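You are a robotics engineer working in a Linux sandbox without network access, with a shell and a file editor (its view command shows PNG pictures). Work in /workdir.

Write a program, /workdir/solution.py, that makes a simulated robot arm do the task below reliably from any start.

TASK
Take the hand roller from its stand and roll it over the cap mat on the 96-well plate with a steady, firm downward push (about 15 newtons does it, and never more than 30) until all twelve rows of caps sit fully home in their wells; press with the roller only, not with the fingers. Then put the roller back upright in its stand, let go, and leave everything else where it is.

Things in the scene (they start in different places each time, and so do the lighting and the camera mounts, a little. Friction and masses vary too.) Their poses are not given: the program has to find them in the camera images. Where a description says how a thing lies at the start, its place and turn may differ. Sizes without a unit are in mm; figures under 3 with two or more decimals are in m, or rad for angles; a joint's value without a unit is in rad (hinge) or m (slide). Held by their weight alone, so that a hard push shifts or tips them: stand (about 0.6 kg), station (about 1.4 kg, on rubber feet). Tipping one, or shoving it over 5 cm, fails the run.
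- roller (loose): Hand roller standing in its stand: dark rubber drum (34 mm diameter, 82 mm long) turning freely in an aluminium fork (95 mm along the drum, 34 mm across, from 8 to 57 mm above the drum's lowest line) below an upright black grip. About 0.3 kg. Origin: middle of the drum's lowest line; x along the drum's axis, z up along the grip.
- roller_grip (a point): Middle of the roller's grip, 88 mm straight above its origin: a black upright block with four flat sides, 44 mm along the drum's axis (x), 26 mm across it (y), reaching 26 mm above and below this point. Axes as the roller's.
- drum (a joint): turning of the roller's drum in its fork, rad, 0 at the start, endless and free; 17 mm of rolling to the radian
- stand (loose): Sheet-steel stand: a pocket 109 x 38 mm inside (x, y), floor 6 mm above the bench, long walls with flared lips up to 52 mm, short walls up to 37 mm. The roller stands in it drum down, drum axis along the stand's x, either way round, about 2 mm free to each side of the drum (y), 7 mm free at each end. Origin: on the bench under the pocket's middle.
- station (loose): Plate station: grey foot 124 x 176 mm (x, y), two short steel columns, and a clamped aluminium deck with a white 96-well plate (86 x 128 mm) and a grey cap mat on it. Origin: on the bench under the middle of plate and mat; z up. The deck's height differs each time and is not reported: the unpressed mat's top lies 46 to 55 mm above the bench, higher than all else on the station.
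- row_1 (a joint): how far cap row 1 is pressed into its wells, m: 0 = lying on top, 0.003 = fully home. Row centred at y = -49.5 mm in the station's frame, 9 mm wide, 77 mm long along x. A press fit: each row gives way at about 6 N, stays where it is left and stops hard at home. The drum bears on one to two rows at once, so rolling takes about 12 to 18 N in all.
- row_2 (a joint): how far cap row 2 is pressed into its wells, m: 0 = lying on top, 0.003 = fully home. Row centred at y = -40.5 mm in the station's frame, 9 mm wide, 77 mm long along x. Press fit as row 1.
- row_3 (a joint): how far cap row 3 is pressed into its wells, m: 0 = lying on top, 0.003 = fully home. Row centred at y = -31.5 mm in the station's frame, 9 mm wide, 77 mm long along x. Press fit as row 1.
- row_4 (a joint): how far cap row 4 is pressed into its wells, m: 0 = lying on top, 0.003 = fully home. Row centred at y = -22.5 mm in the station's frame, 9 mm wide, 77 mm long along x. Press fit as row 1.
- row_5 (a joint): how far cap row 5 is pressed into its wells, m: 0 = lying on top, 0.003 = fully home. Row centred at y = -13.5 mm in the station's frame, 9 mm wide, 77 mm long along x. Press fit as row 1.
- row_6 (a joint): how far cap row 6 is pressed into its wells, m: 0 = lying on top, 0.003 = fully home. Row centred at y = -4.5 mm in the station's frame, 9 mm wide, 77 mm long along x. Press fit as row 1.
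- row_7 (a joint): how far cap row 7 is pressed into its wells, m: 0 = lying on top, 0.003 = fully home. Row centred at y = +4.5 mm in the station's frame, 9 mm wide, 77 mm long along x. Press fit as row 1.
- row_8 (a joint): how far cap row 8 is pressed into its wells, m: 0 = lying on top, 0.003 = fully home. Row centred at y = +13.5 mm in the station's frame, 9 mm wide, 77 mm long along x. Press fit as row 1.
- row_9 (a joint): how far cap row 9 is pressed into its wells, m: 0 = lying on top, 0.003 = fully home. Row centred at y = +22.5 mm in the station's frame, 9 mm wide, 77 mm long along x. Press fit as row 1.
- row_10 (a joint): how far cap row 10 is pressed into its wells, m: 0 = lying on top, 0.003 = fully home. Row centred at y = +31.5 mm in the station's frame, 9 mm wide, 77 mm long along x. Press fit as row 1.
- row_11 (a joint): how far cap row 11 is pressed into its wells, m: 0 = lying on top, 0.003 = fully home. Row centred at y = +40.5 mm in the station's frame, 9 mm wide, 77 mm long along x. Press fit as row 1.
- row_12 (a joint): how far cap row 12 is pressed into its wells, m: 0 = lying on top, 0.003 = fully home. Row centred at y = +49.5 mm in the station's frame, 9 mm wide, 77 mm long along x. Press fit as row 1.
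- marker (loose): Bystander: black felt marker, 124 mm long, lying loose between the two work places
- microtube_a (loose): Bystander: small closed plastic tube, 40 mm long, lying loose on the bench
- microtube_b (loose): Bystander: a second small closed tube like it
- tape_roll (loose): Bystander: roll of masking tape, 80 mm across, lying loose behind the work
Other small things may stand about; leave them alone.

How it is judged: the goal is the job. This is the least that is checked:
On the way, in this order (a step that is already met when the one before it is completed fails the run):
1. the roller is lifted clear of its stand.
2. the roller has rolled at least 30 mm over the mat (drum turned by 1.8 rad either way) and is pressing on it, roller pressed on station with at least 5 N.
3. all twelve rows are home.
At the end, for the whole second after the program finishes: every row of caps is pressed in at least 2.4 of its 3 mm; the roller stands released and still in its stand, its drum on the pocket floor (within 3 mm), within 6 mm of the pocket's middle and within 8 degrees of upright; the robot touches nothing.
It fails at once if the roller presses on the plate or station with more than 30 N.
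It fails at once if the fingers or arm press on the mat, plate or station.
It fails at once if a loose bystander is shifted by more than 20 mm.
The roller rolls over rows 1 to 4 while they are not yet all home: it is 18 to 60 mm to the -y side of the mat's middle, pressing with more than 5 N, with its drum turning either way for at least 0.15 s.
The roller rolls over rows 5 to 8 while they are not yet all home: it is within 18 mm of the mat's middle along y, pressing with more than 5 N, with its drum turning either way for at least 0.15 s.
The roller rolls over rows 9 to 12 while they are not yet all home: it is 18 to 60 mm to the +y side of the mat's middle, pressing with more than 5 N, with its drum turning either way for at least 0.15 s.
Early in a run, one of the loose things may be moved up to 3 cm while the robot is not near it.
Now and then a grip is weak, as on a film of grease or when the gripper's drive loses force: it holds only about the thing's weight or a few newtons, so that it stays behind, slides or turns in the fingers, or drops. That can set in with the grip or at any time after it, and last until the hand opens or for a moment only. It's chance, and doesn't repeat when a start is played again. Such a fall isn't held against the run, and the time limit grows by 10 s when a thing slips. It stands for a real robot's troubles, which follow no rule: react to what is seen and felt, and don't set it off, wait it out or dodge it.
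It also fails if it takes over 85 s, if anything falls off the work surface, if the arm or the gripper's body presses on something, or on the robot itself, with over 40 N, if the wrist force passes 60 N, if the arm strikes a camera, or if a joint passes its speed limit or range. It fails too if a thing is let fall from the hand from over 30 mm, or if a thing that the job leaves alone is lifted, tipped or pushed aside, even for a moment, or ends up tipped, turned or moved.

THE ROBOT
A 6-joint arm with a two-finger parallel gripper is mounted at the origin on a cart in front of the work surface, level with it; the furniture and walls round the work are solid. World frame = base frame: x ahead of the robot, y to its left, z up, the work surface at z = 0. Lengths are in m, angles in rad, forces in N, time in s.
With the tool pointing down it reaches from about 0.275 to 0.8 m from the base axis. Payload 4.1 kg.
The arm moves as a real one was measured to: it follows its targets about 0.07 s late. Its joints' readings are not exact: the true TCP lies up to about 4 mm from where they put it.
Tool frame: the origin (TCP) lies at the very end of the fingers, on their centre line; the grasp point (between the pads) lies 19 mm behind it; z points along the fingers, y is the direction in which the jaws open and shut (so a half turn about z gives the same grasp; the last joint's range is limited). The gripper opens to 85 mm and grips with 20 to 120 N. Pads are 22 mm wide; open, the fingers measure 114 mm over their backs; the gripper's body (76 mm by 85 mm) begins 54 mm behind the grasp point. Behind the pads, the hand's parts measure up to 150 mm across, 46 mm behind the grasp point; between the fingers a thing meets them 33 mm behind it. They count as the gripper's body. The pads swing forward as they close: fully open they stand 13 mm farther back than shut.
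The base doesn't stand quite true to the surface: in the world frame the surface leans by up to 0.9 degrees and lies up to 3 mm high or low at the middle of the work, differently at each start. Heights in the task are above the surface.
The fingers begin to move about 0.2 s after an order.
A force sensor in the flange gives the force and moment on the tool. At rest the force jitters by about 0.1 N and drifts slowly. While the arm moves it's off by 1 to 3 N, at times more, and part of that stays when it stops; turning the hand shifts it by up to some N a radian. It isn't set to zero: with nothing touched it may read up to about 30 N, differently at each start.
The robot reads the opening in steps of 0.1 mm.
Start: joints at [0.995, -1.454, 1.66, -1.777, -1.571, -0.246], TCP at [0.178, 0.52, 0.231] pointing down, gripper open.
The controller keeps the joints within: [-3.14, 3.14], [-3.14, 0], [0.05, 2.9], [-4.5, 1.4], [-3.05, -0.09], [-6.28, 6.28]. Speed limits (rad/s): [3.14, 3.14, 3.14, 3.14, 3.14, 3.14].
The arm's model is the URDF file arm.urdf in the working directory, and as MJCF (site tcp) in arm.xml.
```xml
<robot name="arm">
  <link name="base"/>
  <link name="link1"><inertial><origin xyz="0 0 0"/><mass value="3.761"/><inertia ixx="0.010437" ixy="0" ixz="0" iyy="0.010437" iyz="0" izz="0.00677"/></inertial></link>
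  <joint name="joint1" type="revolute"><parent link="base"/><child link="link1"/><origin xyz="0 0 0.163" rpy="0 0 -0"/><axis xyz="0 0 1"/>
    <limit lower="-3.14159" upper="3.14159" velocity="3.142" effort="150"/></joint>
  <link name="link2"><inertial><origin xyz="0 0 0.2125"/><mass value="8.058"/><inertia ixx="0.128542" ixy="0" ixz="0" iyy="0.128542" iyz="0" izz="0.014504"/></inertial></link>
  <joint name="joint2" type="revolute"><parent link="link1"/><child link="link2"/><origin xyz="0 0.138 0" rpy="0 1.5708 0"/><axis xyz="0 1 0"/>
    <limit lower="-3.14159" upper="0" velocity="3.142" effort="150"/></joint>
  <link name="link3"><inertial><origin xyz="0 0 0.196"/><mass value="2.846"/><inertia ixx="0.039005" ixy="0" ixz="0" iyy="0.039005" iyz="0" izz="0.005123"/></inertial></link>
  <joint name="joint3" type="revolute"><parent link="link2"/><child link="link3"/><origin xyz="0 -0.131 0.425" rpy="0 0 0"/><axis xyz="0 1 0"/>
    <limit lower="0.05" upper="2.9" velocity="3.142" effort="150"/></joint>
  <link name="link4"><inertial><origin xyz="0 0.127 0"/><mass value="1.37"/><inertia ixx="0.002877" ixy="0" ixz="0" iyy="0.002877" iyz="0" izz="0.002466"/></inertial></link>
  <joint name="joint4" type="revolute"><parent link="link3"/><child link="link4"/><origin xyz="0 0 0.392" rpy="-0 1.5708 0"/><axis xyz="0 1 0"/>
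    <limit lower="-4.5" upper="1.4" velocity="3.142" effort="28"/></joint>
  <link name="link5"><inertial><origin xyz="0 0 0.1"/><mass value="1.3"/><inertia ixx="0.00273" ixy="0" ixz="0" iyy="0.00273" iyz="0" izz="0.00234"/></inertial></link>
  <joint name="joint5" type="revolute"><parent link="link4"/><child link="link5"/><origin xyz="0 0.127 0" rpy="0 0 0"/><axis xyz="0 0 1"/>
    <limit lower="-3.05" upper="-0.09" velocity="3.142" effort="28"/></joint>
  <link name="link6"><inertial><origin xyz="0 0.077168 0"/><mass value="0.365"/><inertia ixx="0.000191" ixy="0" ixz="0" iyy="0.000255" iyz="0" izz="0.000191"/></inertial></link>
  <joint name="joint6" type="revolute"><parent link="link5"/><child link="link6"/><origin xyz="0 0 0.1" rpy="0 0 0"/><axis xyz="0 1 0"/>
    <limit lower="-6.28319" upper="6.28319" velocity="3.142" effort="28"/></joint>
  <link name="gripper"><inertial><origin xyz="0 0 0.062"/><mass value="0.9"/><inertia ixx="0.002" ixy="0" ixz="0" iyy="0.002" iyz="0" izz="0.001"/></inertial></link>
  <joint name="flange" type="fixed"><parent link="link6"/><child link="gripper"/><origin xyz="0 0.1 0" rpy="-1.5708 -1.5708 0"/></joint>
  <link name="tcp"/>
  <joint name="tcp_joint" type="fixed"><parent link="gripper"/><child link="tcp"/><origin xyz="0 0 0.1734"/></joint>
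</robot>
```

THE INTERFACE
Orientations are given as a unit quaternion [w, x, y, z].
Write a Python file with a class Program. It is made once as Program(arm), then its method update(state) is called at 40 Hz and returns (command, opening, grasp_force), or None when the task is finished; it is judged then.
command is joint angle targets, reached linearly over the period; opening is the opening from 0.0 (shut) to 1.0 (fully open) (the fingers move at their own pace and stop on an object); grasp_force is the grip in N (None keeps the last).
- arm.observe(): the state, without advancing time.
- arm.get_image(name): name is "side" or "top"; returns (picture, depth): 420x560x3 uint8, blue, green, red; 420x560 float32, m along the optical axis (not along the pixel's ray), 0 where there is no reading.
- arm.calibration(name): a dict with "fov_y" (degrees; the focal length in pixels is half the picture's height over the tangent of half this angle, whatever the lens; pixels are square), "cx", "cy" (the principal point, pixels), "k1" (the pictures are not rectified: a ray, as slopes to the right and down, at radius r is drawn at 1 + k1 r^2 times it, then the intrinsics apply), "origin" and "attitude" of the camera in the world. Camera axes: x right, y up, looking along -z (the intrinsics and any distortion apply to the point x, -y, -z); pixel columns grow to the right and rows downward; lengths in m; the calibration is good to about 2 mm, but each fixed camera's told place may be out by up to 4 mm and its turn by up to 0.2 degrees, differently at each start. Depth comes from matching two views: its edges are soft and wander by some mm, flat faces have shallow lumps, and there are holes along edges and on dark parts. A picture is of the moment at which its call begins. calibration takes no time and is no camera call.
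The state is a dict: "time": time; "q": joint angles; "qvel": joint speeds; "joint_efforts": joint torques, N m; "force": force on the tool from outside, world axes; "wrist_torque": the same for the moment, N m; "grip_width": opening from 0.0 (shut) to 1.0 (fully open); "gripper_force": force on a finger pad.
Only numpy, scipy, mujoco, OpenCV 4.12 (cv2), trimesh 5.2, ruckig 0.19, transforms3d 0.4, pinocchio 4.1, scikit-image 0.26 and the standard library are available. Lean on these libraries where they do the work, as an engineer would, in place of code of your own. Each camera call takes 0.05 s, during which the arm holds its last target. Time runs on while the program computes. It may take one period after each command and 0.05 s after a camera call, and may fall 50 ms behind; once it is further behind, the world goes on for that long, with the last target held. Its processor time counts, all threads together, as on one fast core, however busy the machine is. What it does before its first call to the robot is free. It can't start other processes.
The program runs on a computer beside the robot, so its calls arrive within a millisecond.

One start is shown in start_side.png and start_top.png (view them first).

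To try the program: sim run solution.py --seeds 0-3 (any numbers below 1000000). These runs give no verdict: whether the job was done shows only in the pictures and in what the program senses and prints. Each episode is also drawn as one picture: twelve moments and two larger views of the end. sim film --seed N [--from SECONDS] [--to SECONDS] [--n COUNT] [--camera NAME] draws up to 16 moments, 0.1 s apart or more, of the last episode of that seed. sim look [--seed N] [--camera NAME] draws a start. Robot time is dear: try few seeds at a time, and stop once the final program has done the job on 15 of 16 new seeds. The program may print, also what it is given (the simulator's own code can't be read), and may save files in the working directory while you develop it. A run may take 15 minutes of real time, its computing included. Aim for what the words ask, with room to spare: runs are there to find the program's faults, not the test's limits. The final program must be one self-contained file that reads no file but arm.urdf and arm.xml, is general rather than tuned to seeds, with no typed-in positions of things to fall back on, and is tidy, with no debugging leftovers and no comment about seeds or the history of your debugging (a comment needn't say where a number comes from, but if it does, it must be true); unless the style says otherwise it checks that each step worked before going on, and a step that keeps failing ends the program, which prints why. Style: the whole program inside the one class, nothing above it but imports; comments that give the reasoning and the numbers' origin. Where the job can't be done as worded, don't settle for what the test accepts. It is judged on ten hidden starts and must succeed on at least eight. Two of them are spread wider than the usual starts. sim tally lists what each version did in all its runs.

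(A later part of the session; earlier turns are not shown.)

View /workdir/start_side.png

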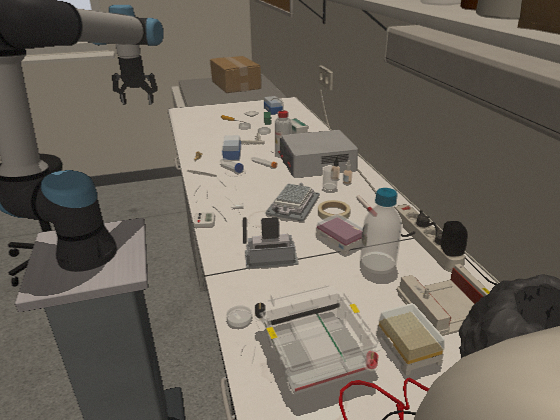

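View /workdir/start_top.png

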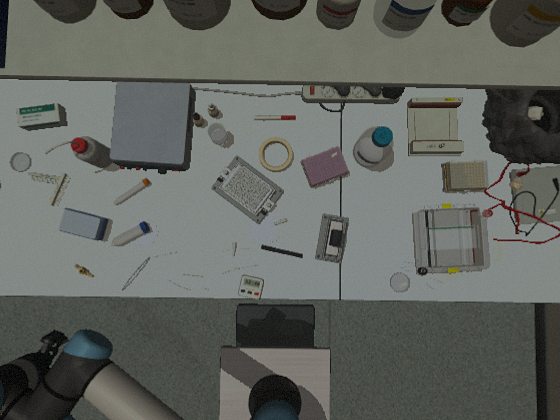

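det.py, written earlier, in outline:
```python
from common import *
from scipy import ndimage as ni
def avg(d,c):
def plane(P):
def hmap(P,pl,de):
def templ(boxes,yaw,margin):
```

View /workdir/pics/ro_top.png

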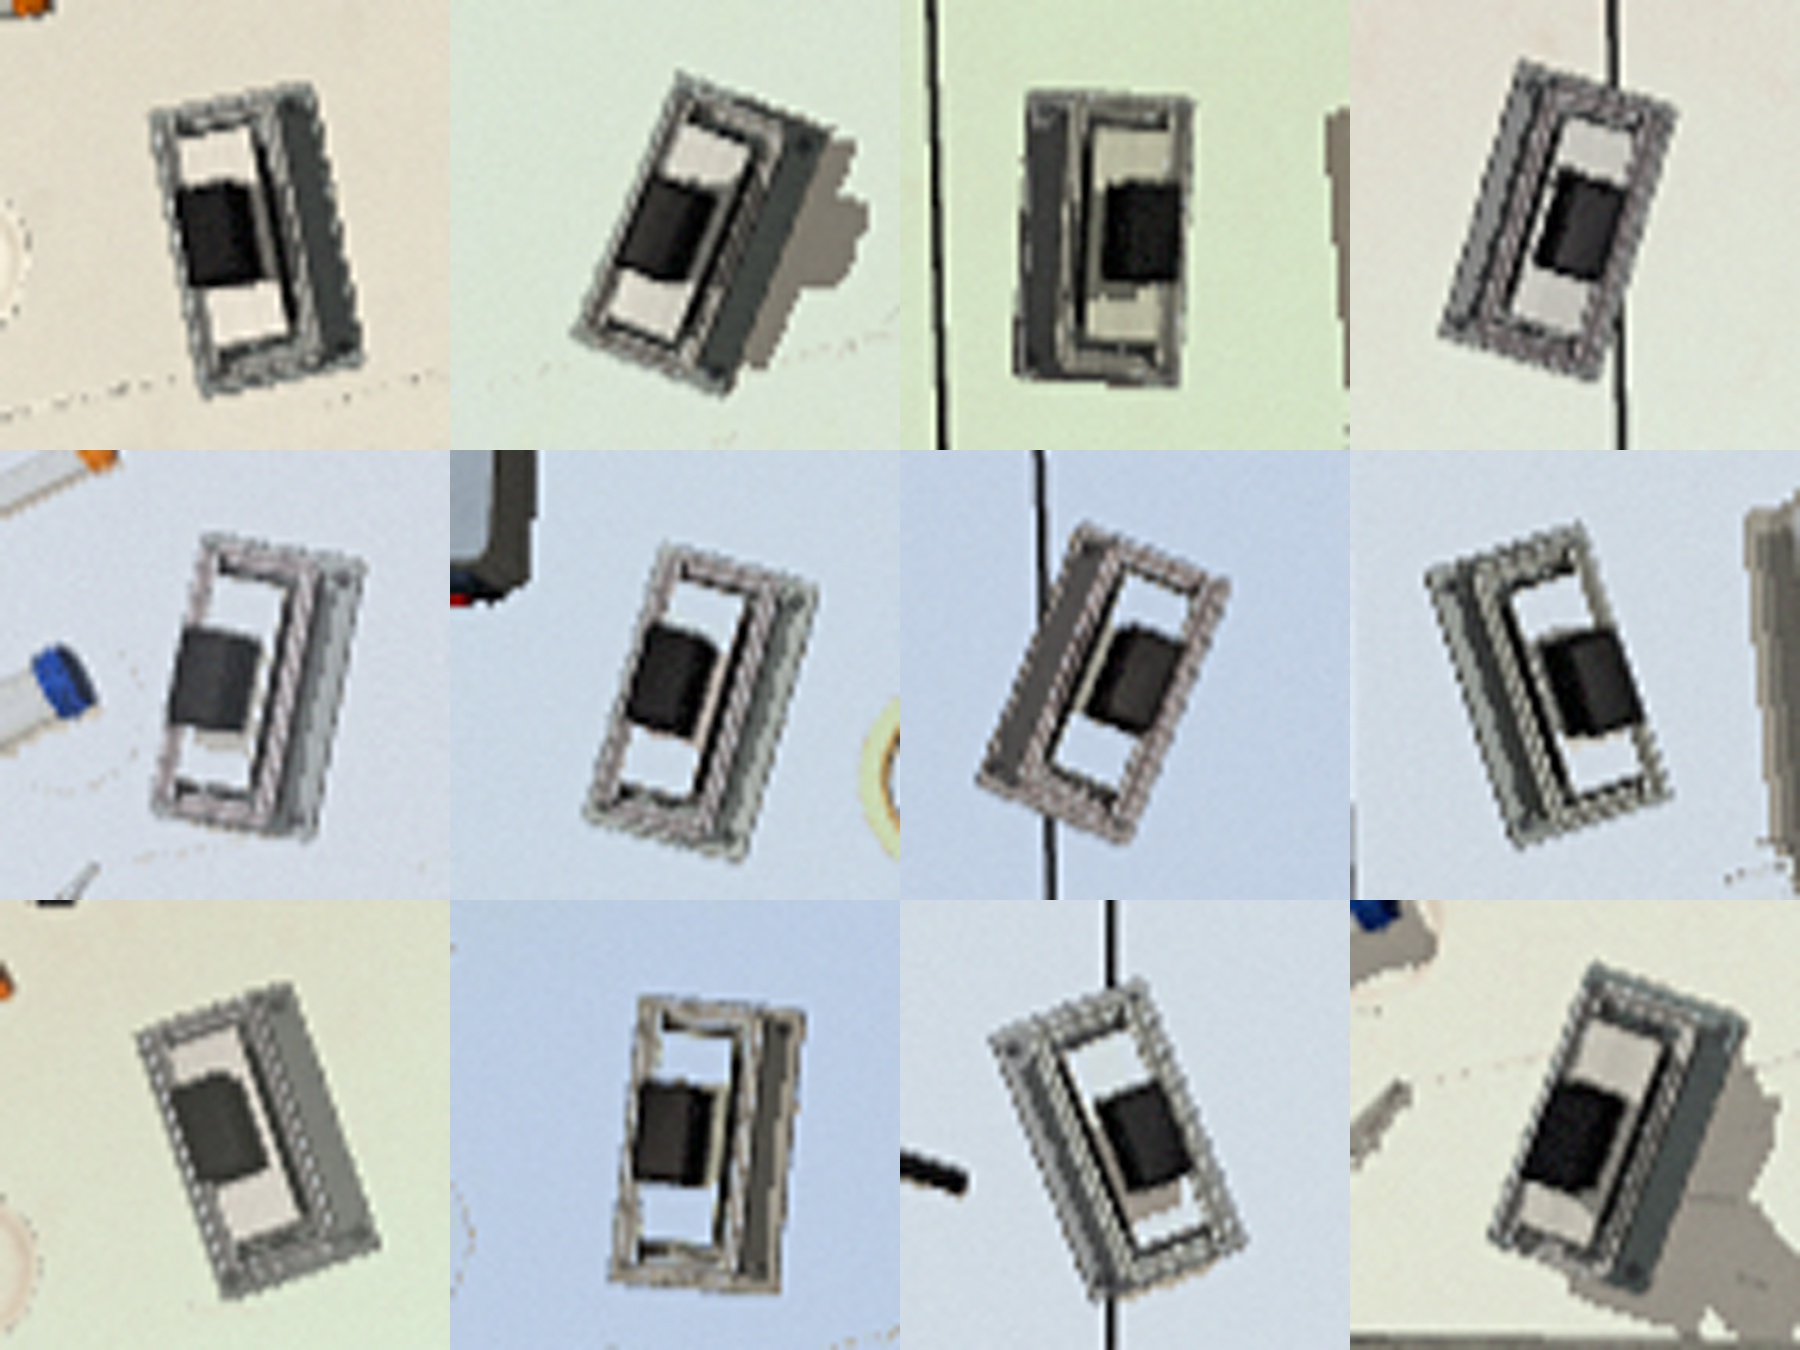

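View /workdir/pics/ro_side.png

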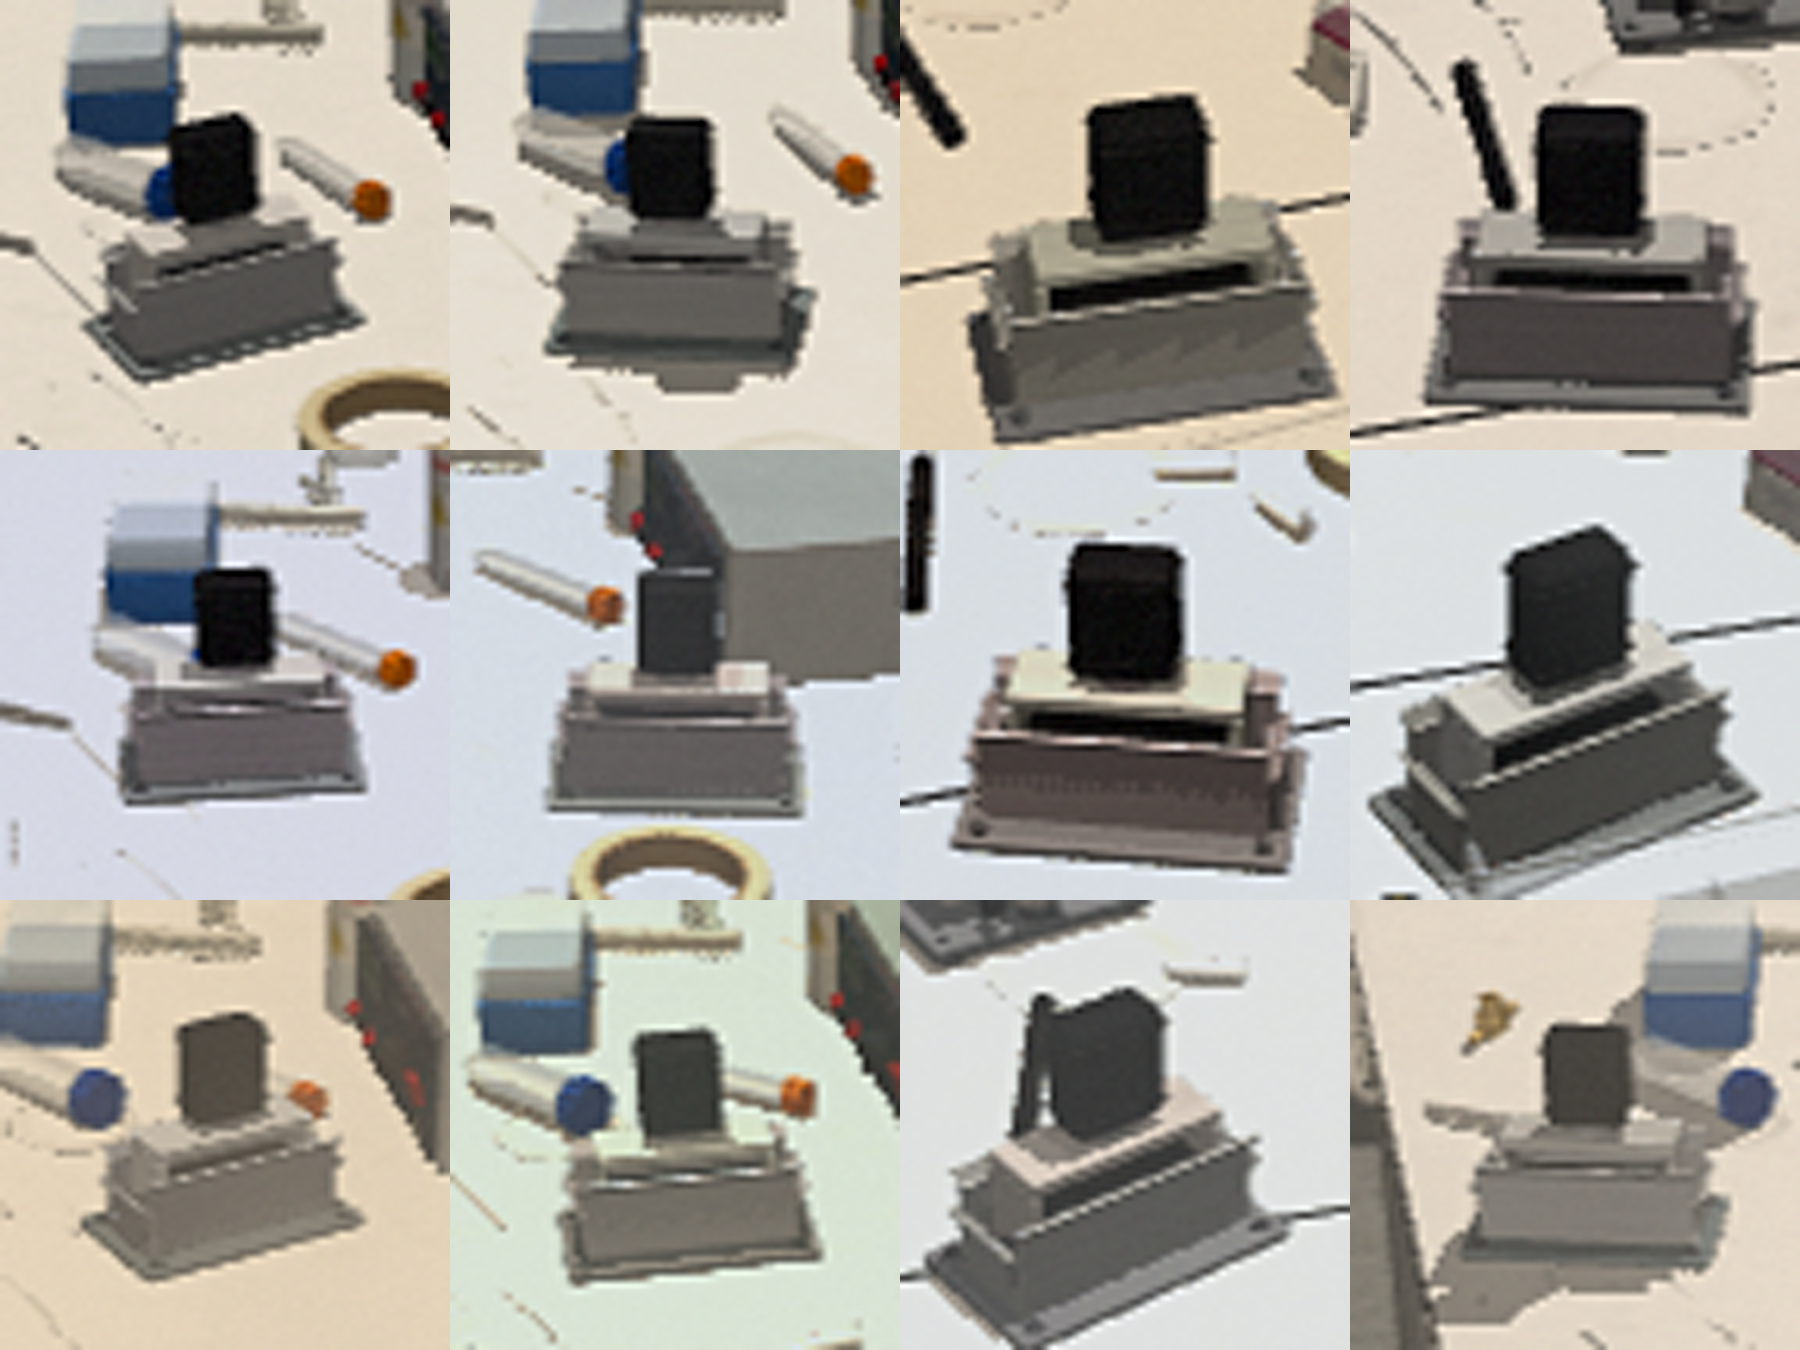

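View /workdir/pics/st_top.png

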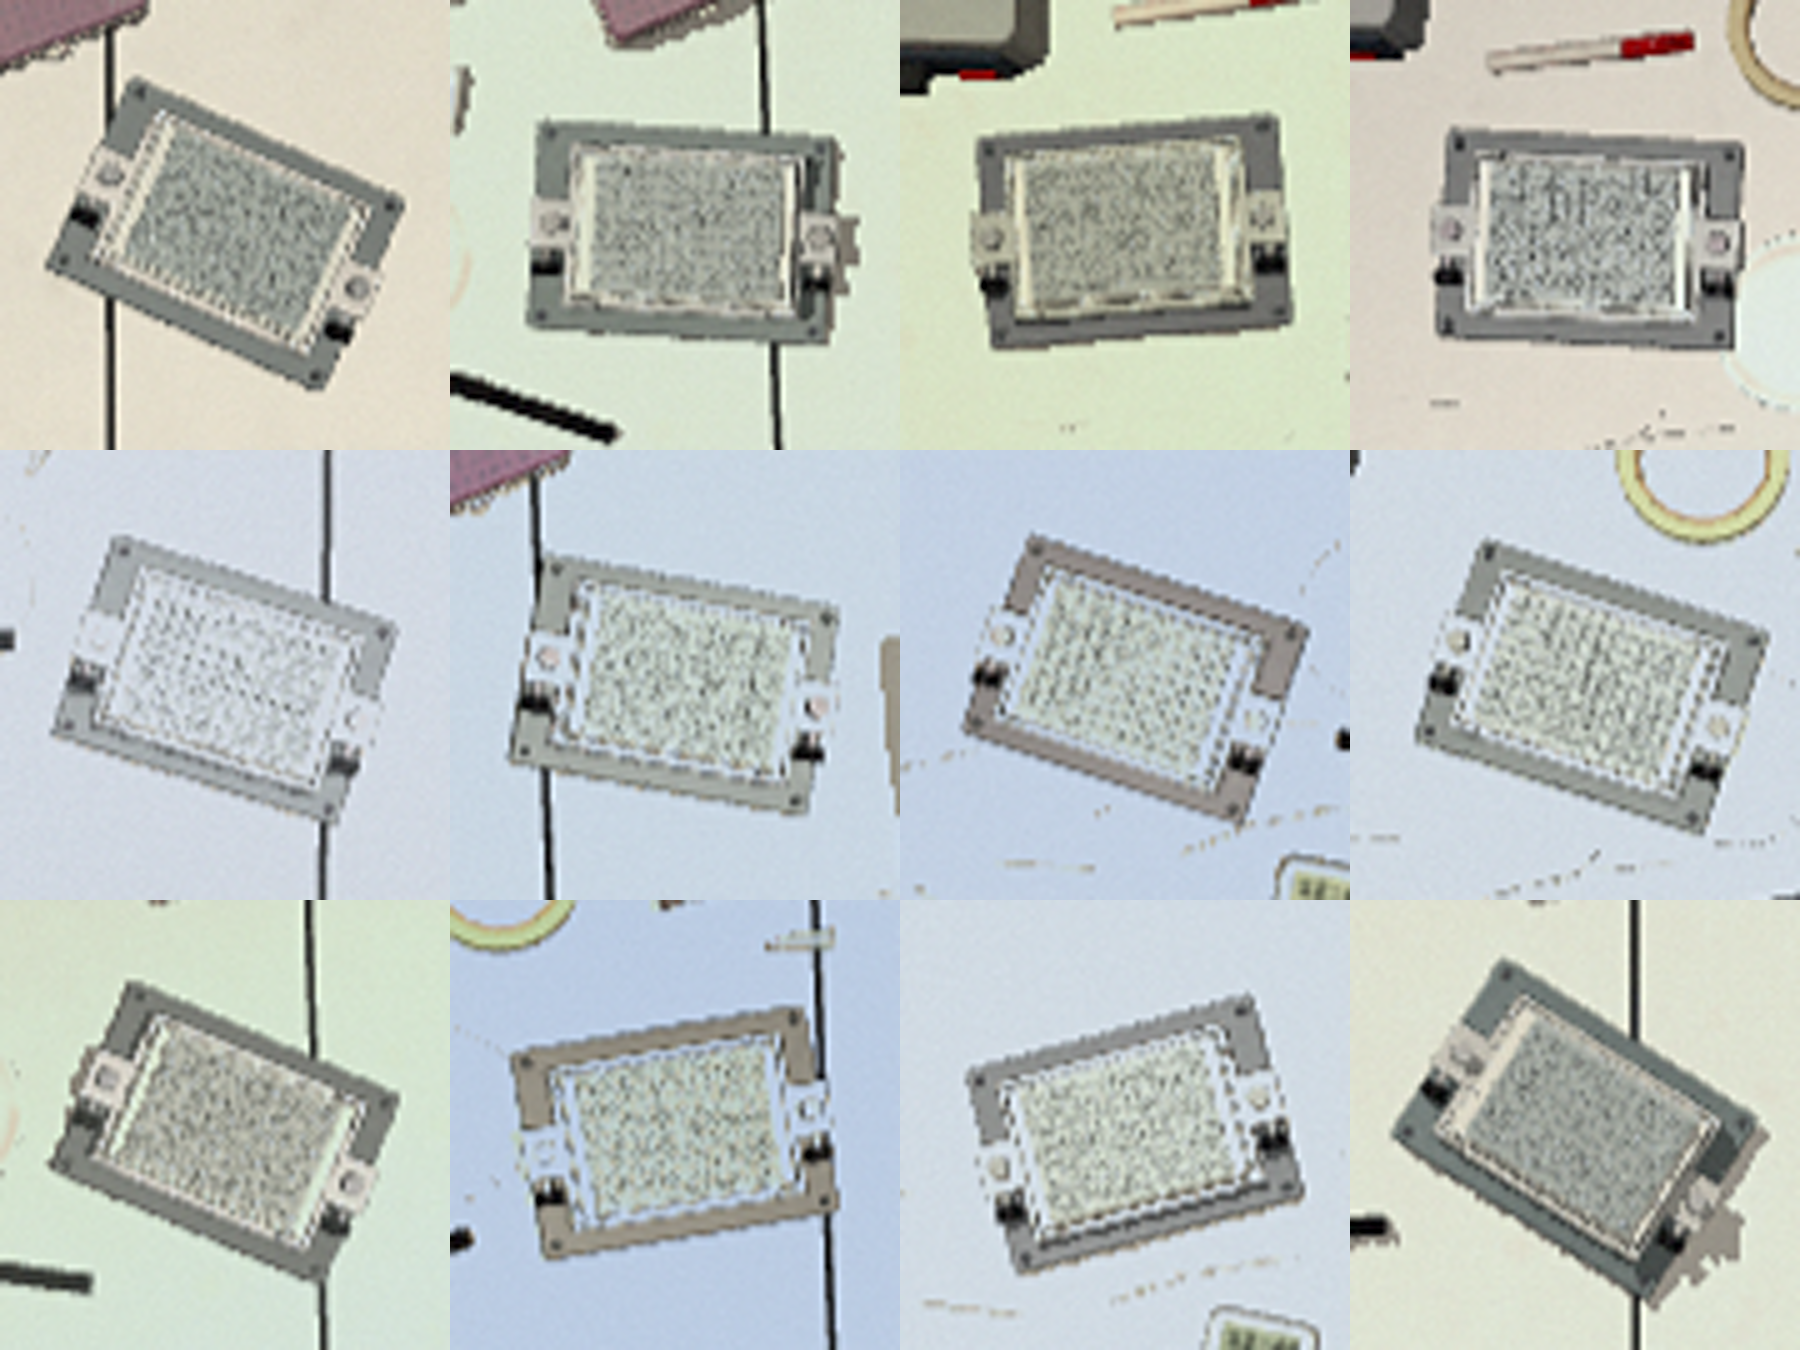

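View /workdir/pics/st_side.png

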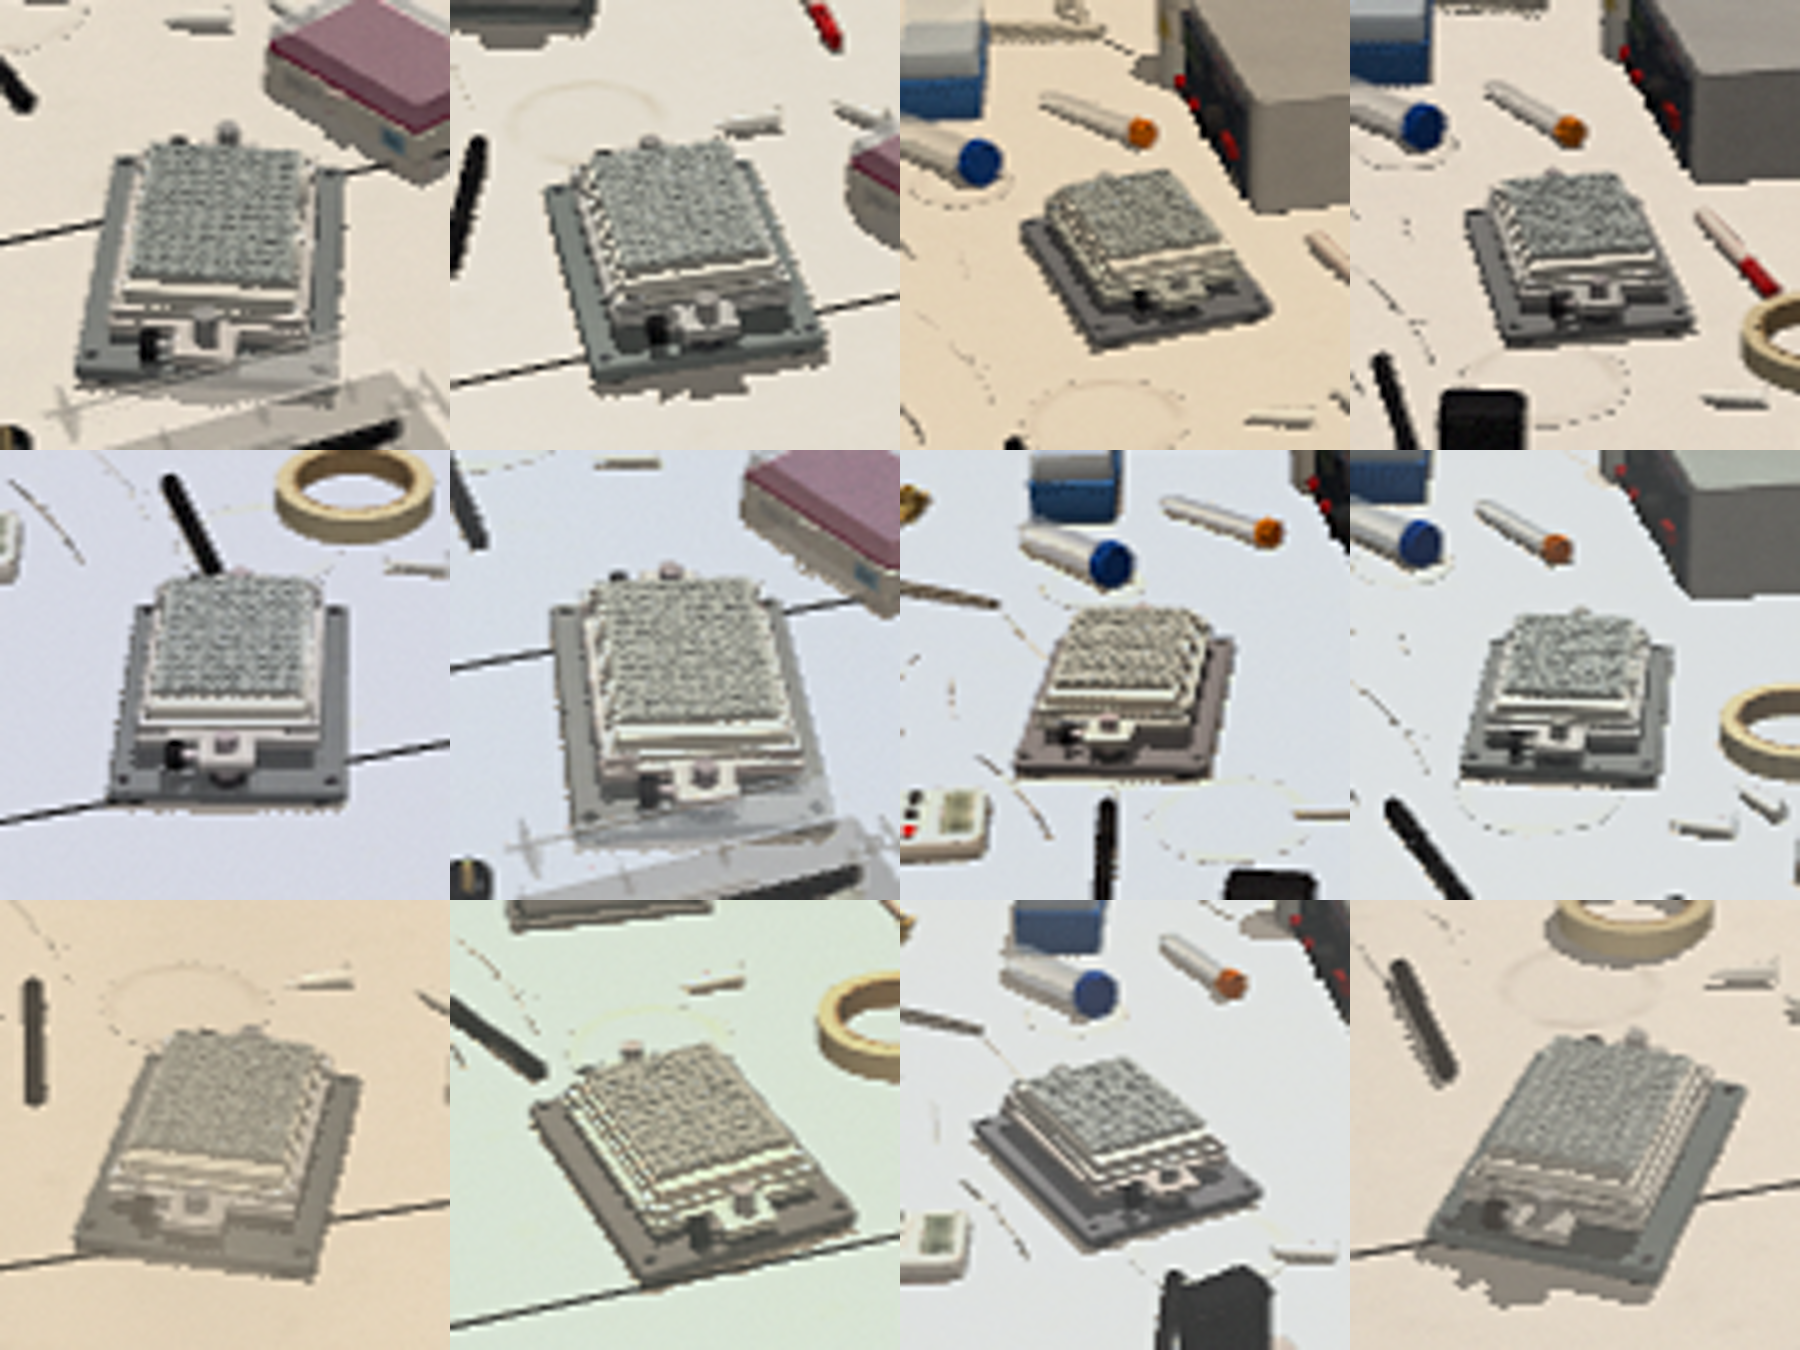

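```bash
cd /workdir; cat > fit.py <<'E'
from det import *
from scipy.optimize import minimize
np.set_printoptions(precision=1,suppress=True,linewidth=220)
def box(hx,hy,z0,z1): return np.array([[a*hx,b*hy,z] for a in(-1,1) for b in(-1,1) for z in (z0,z1)])
def place(pts,p,pl):
    c,s=np.cos(p[2]),np.sin(p[2]); n=np.array([-pl[0],-pl[1],1]);n/=np.linalg.norm(n)
    x=np.array([c,s,0]);x-=n*(x@n);x/=np.linalg.norm(x);R=np.c_[x,np.cross(n,x),n]
    return pts@R.T+[p[0],p[1],(p[0]-.5)*pl[0]+p[1]*pl[1]]
def contrast(L,uv,cap):
    h=cv2.convexHull(uv.astype('f4'))[:,0].astype(float)
    e=np.roll(h,-1,0)-h; ln=np.hypot(*e.T); s=np.r_[0,np.cumsum(ln)]; t=(np.arange(160)+.5)/160*s[-1]
    k=np.searchsorted(s,t)-1; u=e[k]/ln[k,None]; P=h[k]+u*(t-s[k])[:,None]; n=np.c_[u[:,1],-u[:,0]]*.8
    f=lambda Q: ni.map_coordinates(L,Q.T[::-1],order=1,mode='nearest')
    return np.tanh((f(P+n)-f(P-n))/cap).mean()
def fit(L,cal,pts,p0,pl,cap=.3,free=False):
    def sc(v):
        q=pts*(1+np.array([v[3],v[4],0])*.02) if free else pts
        return -contrast(L,proj(cal,place(q,p0+v[:3]*[.001,.001,.015],pl)),cap)
    g=[np.array([a,b,c,0,0.])[:5 if free else 3] for a in range(-9,10,3) for b in range(-9,10,3) for c in range(-9,10,3)]
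    v=min(g,key=sc); r=minimize(sc,v,method='Nelder-Mead',options=dict(initial_simplex=np.vstack([v,v+np.eye(len(v))]),xatol=.05,fatol=1e-4))
    return p0+r.x[:3]*[.001,.001,.015],-r.fun,(abs(pts[0,:2])*(1+r.x[3:]*.02)*2e3 if free else 0)
if __name__=='__main__':
  D=load();res=pickle.load(open('det.pkl','rb'));out=[];S=[]
  for d,(pl,s,r) in zip(D,res):
    im=avg(d,'top')[0];g=im.mean(2);L=g/np.median(g[150:280,200:360]);cal=d['top_cal']
    a,sa,da=fit(L,cal,box(.062,.088,0,.008),np.array(s[:3]),pl,free=True)
    b,sb,db=fit(L,cal,box(.066,.034,0,.005),np.array(r[:3]),pl,free=True)
    c,sc,dc=fit(L,cal,box(.022,.013,.066,.12),b,pl,free=True)
    R=np.array([[np.cos(b[2]),np.sin(b[2])],[-np.sin(b[2]),np.cos(b[2])]])
    print('st',(a-s[:3])*[1e3,1e3,57],'%.2f'%sa,da,'stand',(b-r[:3])*[1e3,1e3,57],'%.2f'%sb,db,'grip',R@(c-b)[:2]*1e3,'%.1f'%((c-b)[2]*57),'%.2f'%sc,dc)
    out.append((pl,a,b,c))
  pickle.dump(out,open('fit.pkl','wb'))
  rows=[]
  for k,zs in((1,(.008,.05)),(2,(.005,.052,.063,.12))):
    for z in zs:
      acc=0
      for d,o in zip(D,out):
        a,b=np.mgrid[100:-100:-.5,100:-100:-.5]/1e3
        uv=proj(d['top_cal'],place(np.stack([a,b,a*0+z],-1).reshape(-1,3),o[k],o[0])).reshape(400,400,2).astype('f4')
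        im=avg(d,'top')[0];acc=acc+cv2.remap(im/np.median(im[150:280,200:360],(0,1)),uv,None,cv2.INTER_CUBIC)*200/len(D)
      for t in range(0,400,20): acc[t,:8]=acc[:8,t]=(0,0,255)
      rows.append(acc)
  cv2.imwrite('pics/mean.png',cv2.resize(np.vstack([np.hstack(rows[:3]),np.hstack(rows[3:])]).clip(0,255).astype('u1'),None,fx=1.5,fy=1.5))
E
time python3 fit.py
```

View /workdir/pics/mean.png

```text
st [-1.6 -1.2 -0.4] 0.77 [124.9 178.5] stand [-0.9 -5.6 -6.3] 0.77 [136.1  73.8] grip [-0.3  3.6] -0.7 0.92 [42.3 23.7]
st [ 0.6 -3.7 -4.8] 0.73 [125.6 180.3] stand [-1.2 -2.4  1.9] 0.76 [136.8  75.3] grip [0.  2.6] -0.3 0.90 [43.5 24.2]
st [-1.1  0.3  3.4] 0.83 [125.6 177.8] stand [-1.5  2.4 -4.8] 0.89 [136.3  77.7] grip [ 0.6 -0.3] 1.6 0.89 [43.7 23.9]
st [-4.5 -5.3  2.4] 0.80 [125.1 178.8] stand [ 2.2 -1.9  0. ] 0.72 [136.   67.7] grip [0.4 5.3] 0.3 0.90 [43.8 25.5]
st [-0.1  1.1  1.7] 0.60 [127.2 179.5] stand [-3.6  5.2  3.2] 0.59 [131.3  67.7] grip [ 3.  -6.4] 1.1 0.93 [44.3 22.5]
st [-1.  -0.1  0.4] 0.68 [126.4 179.1] stand [-3.3  1.9  0.9] 0.66 [137.4  70. ] grip [-0.5 -3.5] 0.5 0.96 [42.4 23.2]
st [ 0.   1.4 -1.6] 0.76 [125.3 178.5] stand [1.1 7.2 0.8] 0.63 [135.9  71.7] grip [ 0.5 -4.2] 0.7 0.94 [42.5 25. ]
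st [-3.3 -5.1  4.8] 0.73 [125.6 178.6] stand [ 1.4 -1.5 -1.2] 0.80 [136.5  67.4] grip [0.6 4.8] -0.2 0.95 [43.7 23.7]
st [-1.3  0.7 -0.8] 0.75 [124.9 179.1] stand [-2.2 -6.2 -0.6] 0.71 [136.4  72. ] grip [0.3 3.9] -0.8 0.90 [42.4 23.9]
st [-1.2  2.   2. ] 0.65 [125.9 178.3] stand [-3.1  1.9 -0.7] 0.72 [137.6  72.2] grip [-0.1 -3.9] -0.2 0.95 [43.2 23.4]
st [-2.   0.2 -2.4] 0.75 [127.  178.2] stand [-4.8 -6.4  3.8] 0.67 [131.8  70.7] grip [4.3 3.5] -0.1 0.93 [43.1 24.8]
st [ 0.5  0.1 -2.3] 0.74 [125.8 176.4] stand [-1.  -5.2 -1.4] 0.75 [136.2  76. ] grip [0.1 1.2] 0.2 0.92 [41.2 23.3]
st [-1.2  2.   2.7] 0.71 [126.  178.3] stand [ 1.6  0.7 -1.8] 0.69 [136.8  65.5] grip [ 0.2 -0.4] 0.3 0.96 [41.5 23.9]
st [-0.4  0.8  1.2] 0.81 [125.7 177.8] stand [1.3 7.6 5.5] 0.68 [139.4  64.5] grip [-2.1 -6.8] 0.2 0.83 [44.2 24.4]
st [-1.9  0.7 -0.7] 0.78 [125.9 178.6] stand [-6.2  1.8 -1.9] 0.71 [137.5  71.3] grip [-0.1  2.9] 0.3 0.83 [42.  24.9]
st [-1.2 -0.3 -2.2] 0.65 [125.9 179.5] stand [ 6.   4.2 -1.8] 0.56 [125.7  63. ] grip [-5.4 -5.8] -2.1 0.88 [43.1 25.3]
st [-0.9  3.3  3.3] 0.75 [126.4 178.2] stand [-0.8  2.4  5.6] 0.68 [137.6  66.9] grip [ 0.2 -6.3] -0.2 0.84 [43.7 25.1]
st [-2.2 -1.4  1.2] 0.84 [125.1 178.4] stand [ 0.  -3.2  4.1] 0.60 [136.1  68.7] grip [1.2 4.7] -0.0 0.90 [44.2 24.4]
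st [-0.7  1.9  0.4] 0.73 [126.7 179. ] stand [-1.2  4.3 -0.1] 0.61 [137.7  69.6] grip [ 0.4 -6.2] 0.7 0.93 [42.6 25.3]
st [-2.6 -2.5 -0.3] 0.78 [125.1 177.8] stand [-0.6 -0.4  2. ] 0.78 [136.4  70.9] grip [-0.1  4.8] -0.7 0.92 [43.1 23.6]

real	0m25.082s
user	0m39.596s
sys	0m4.087s
```

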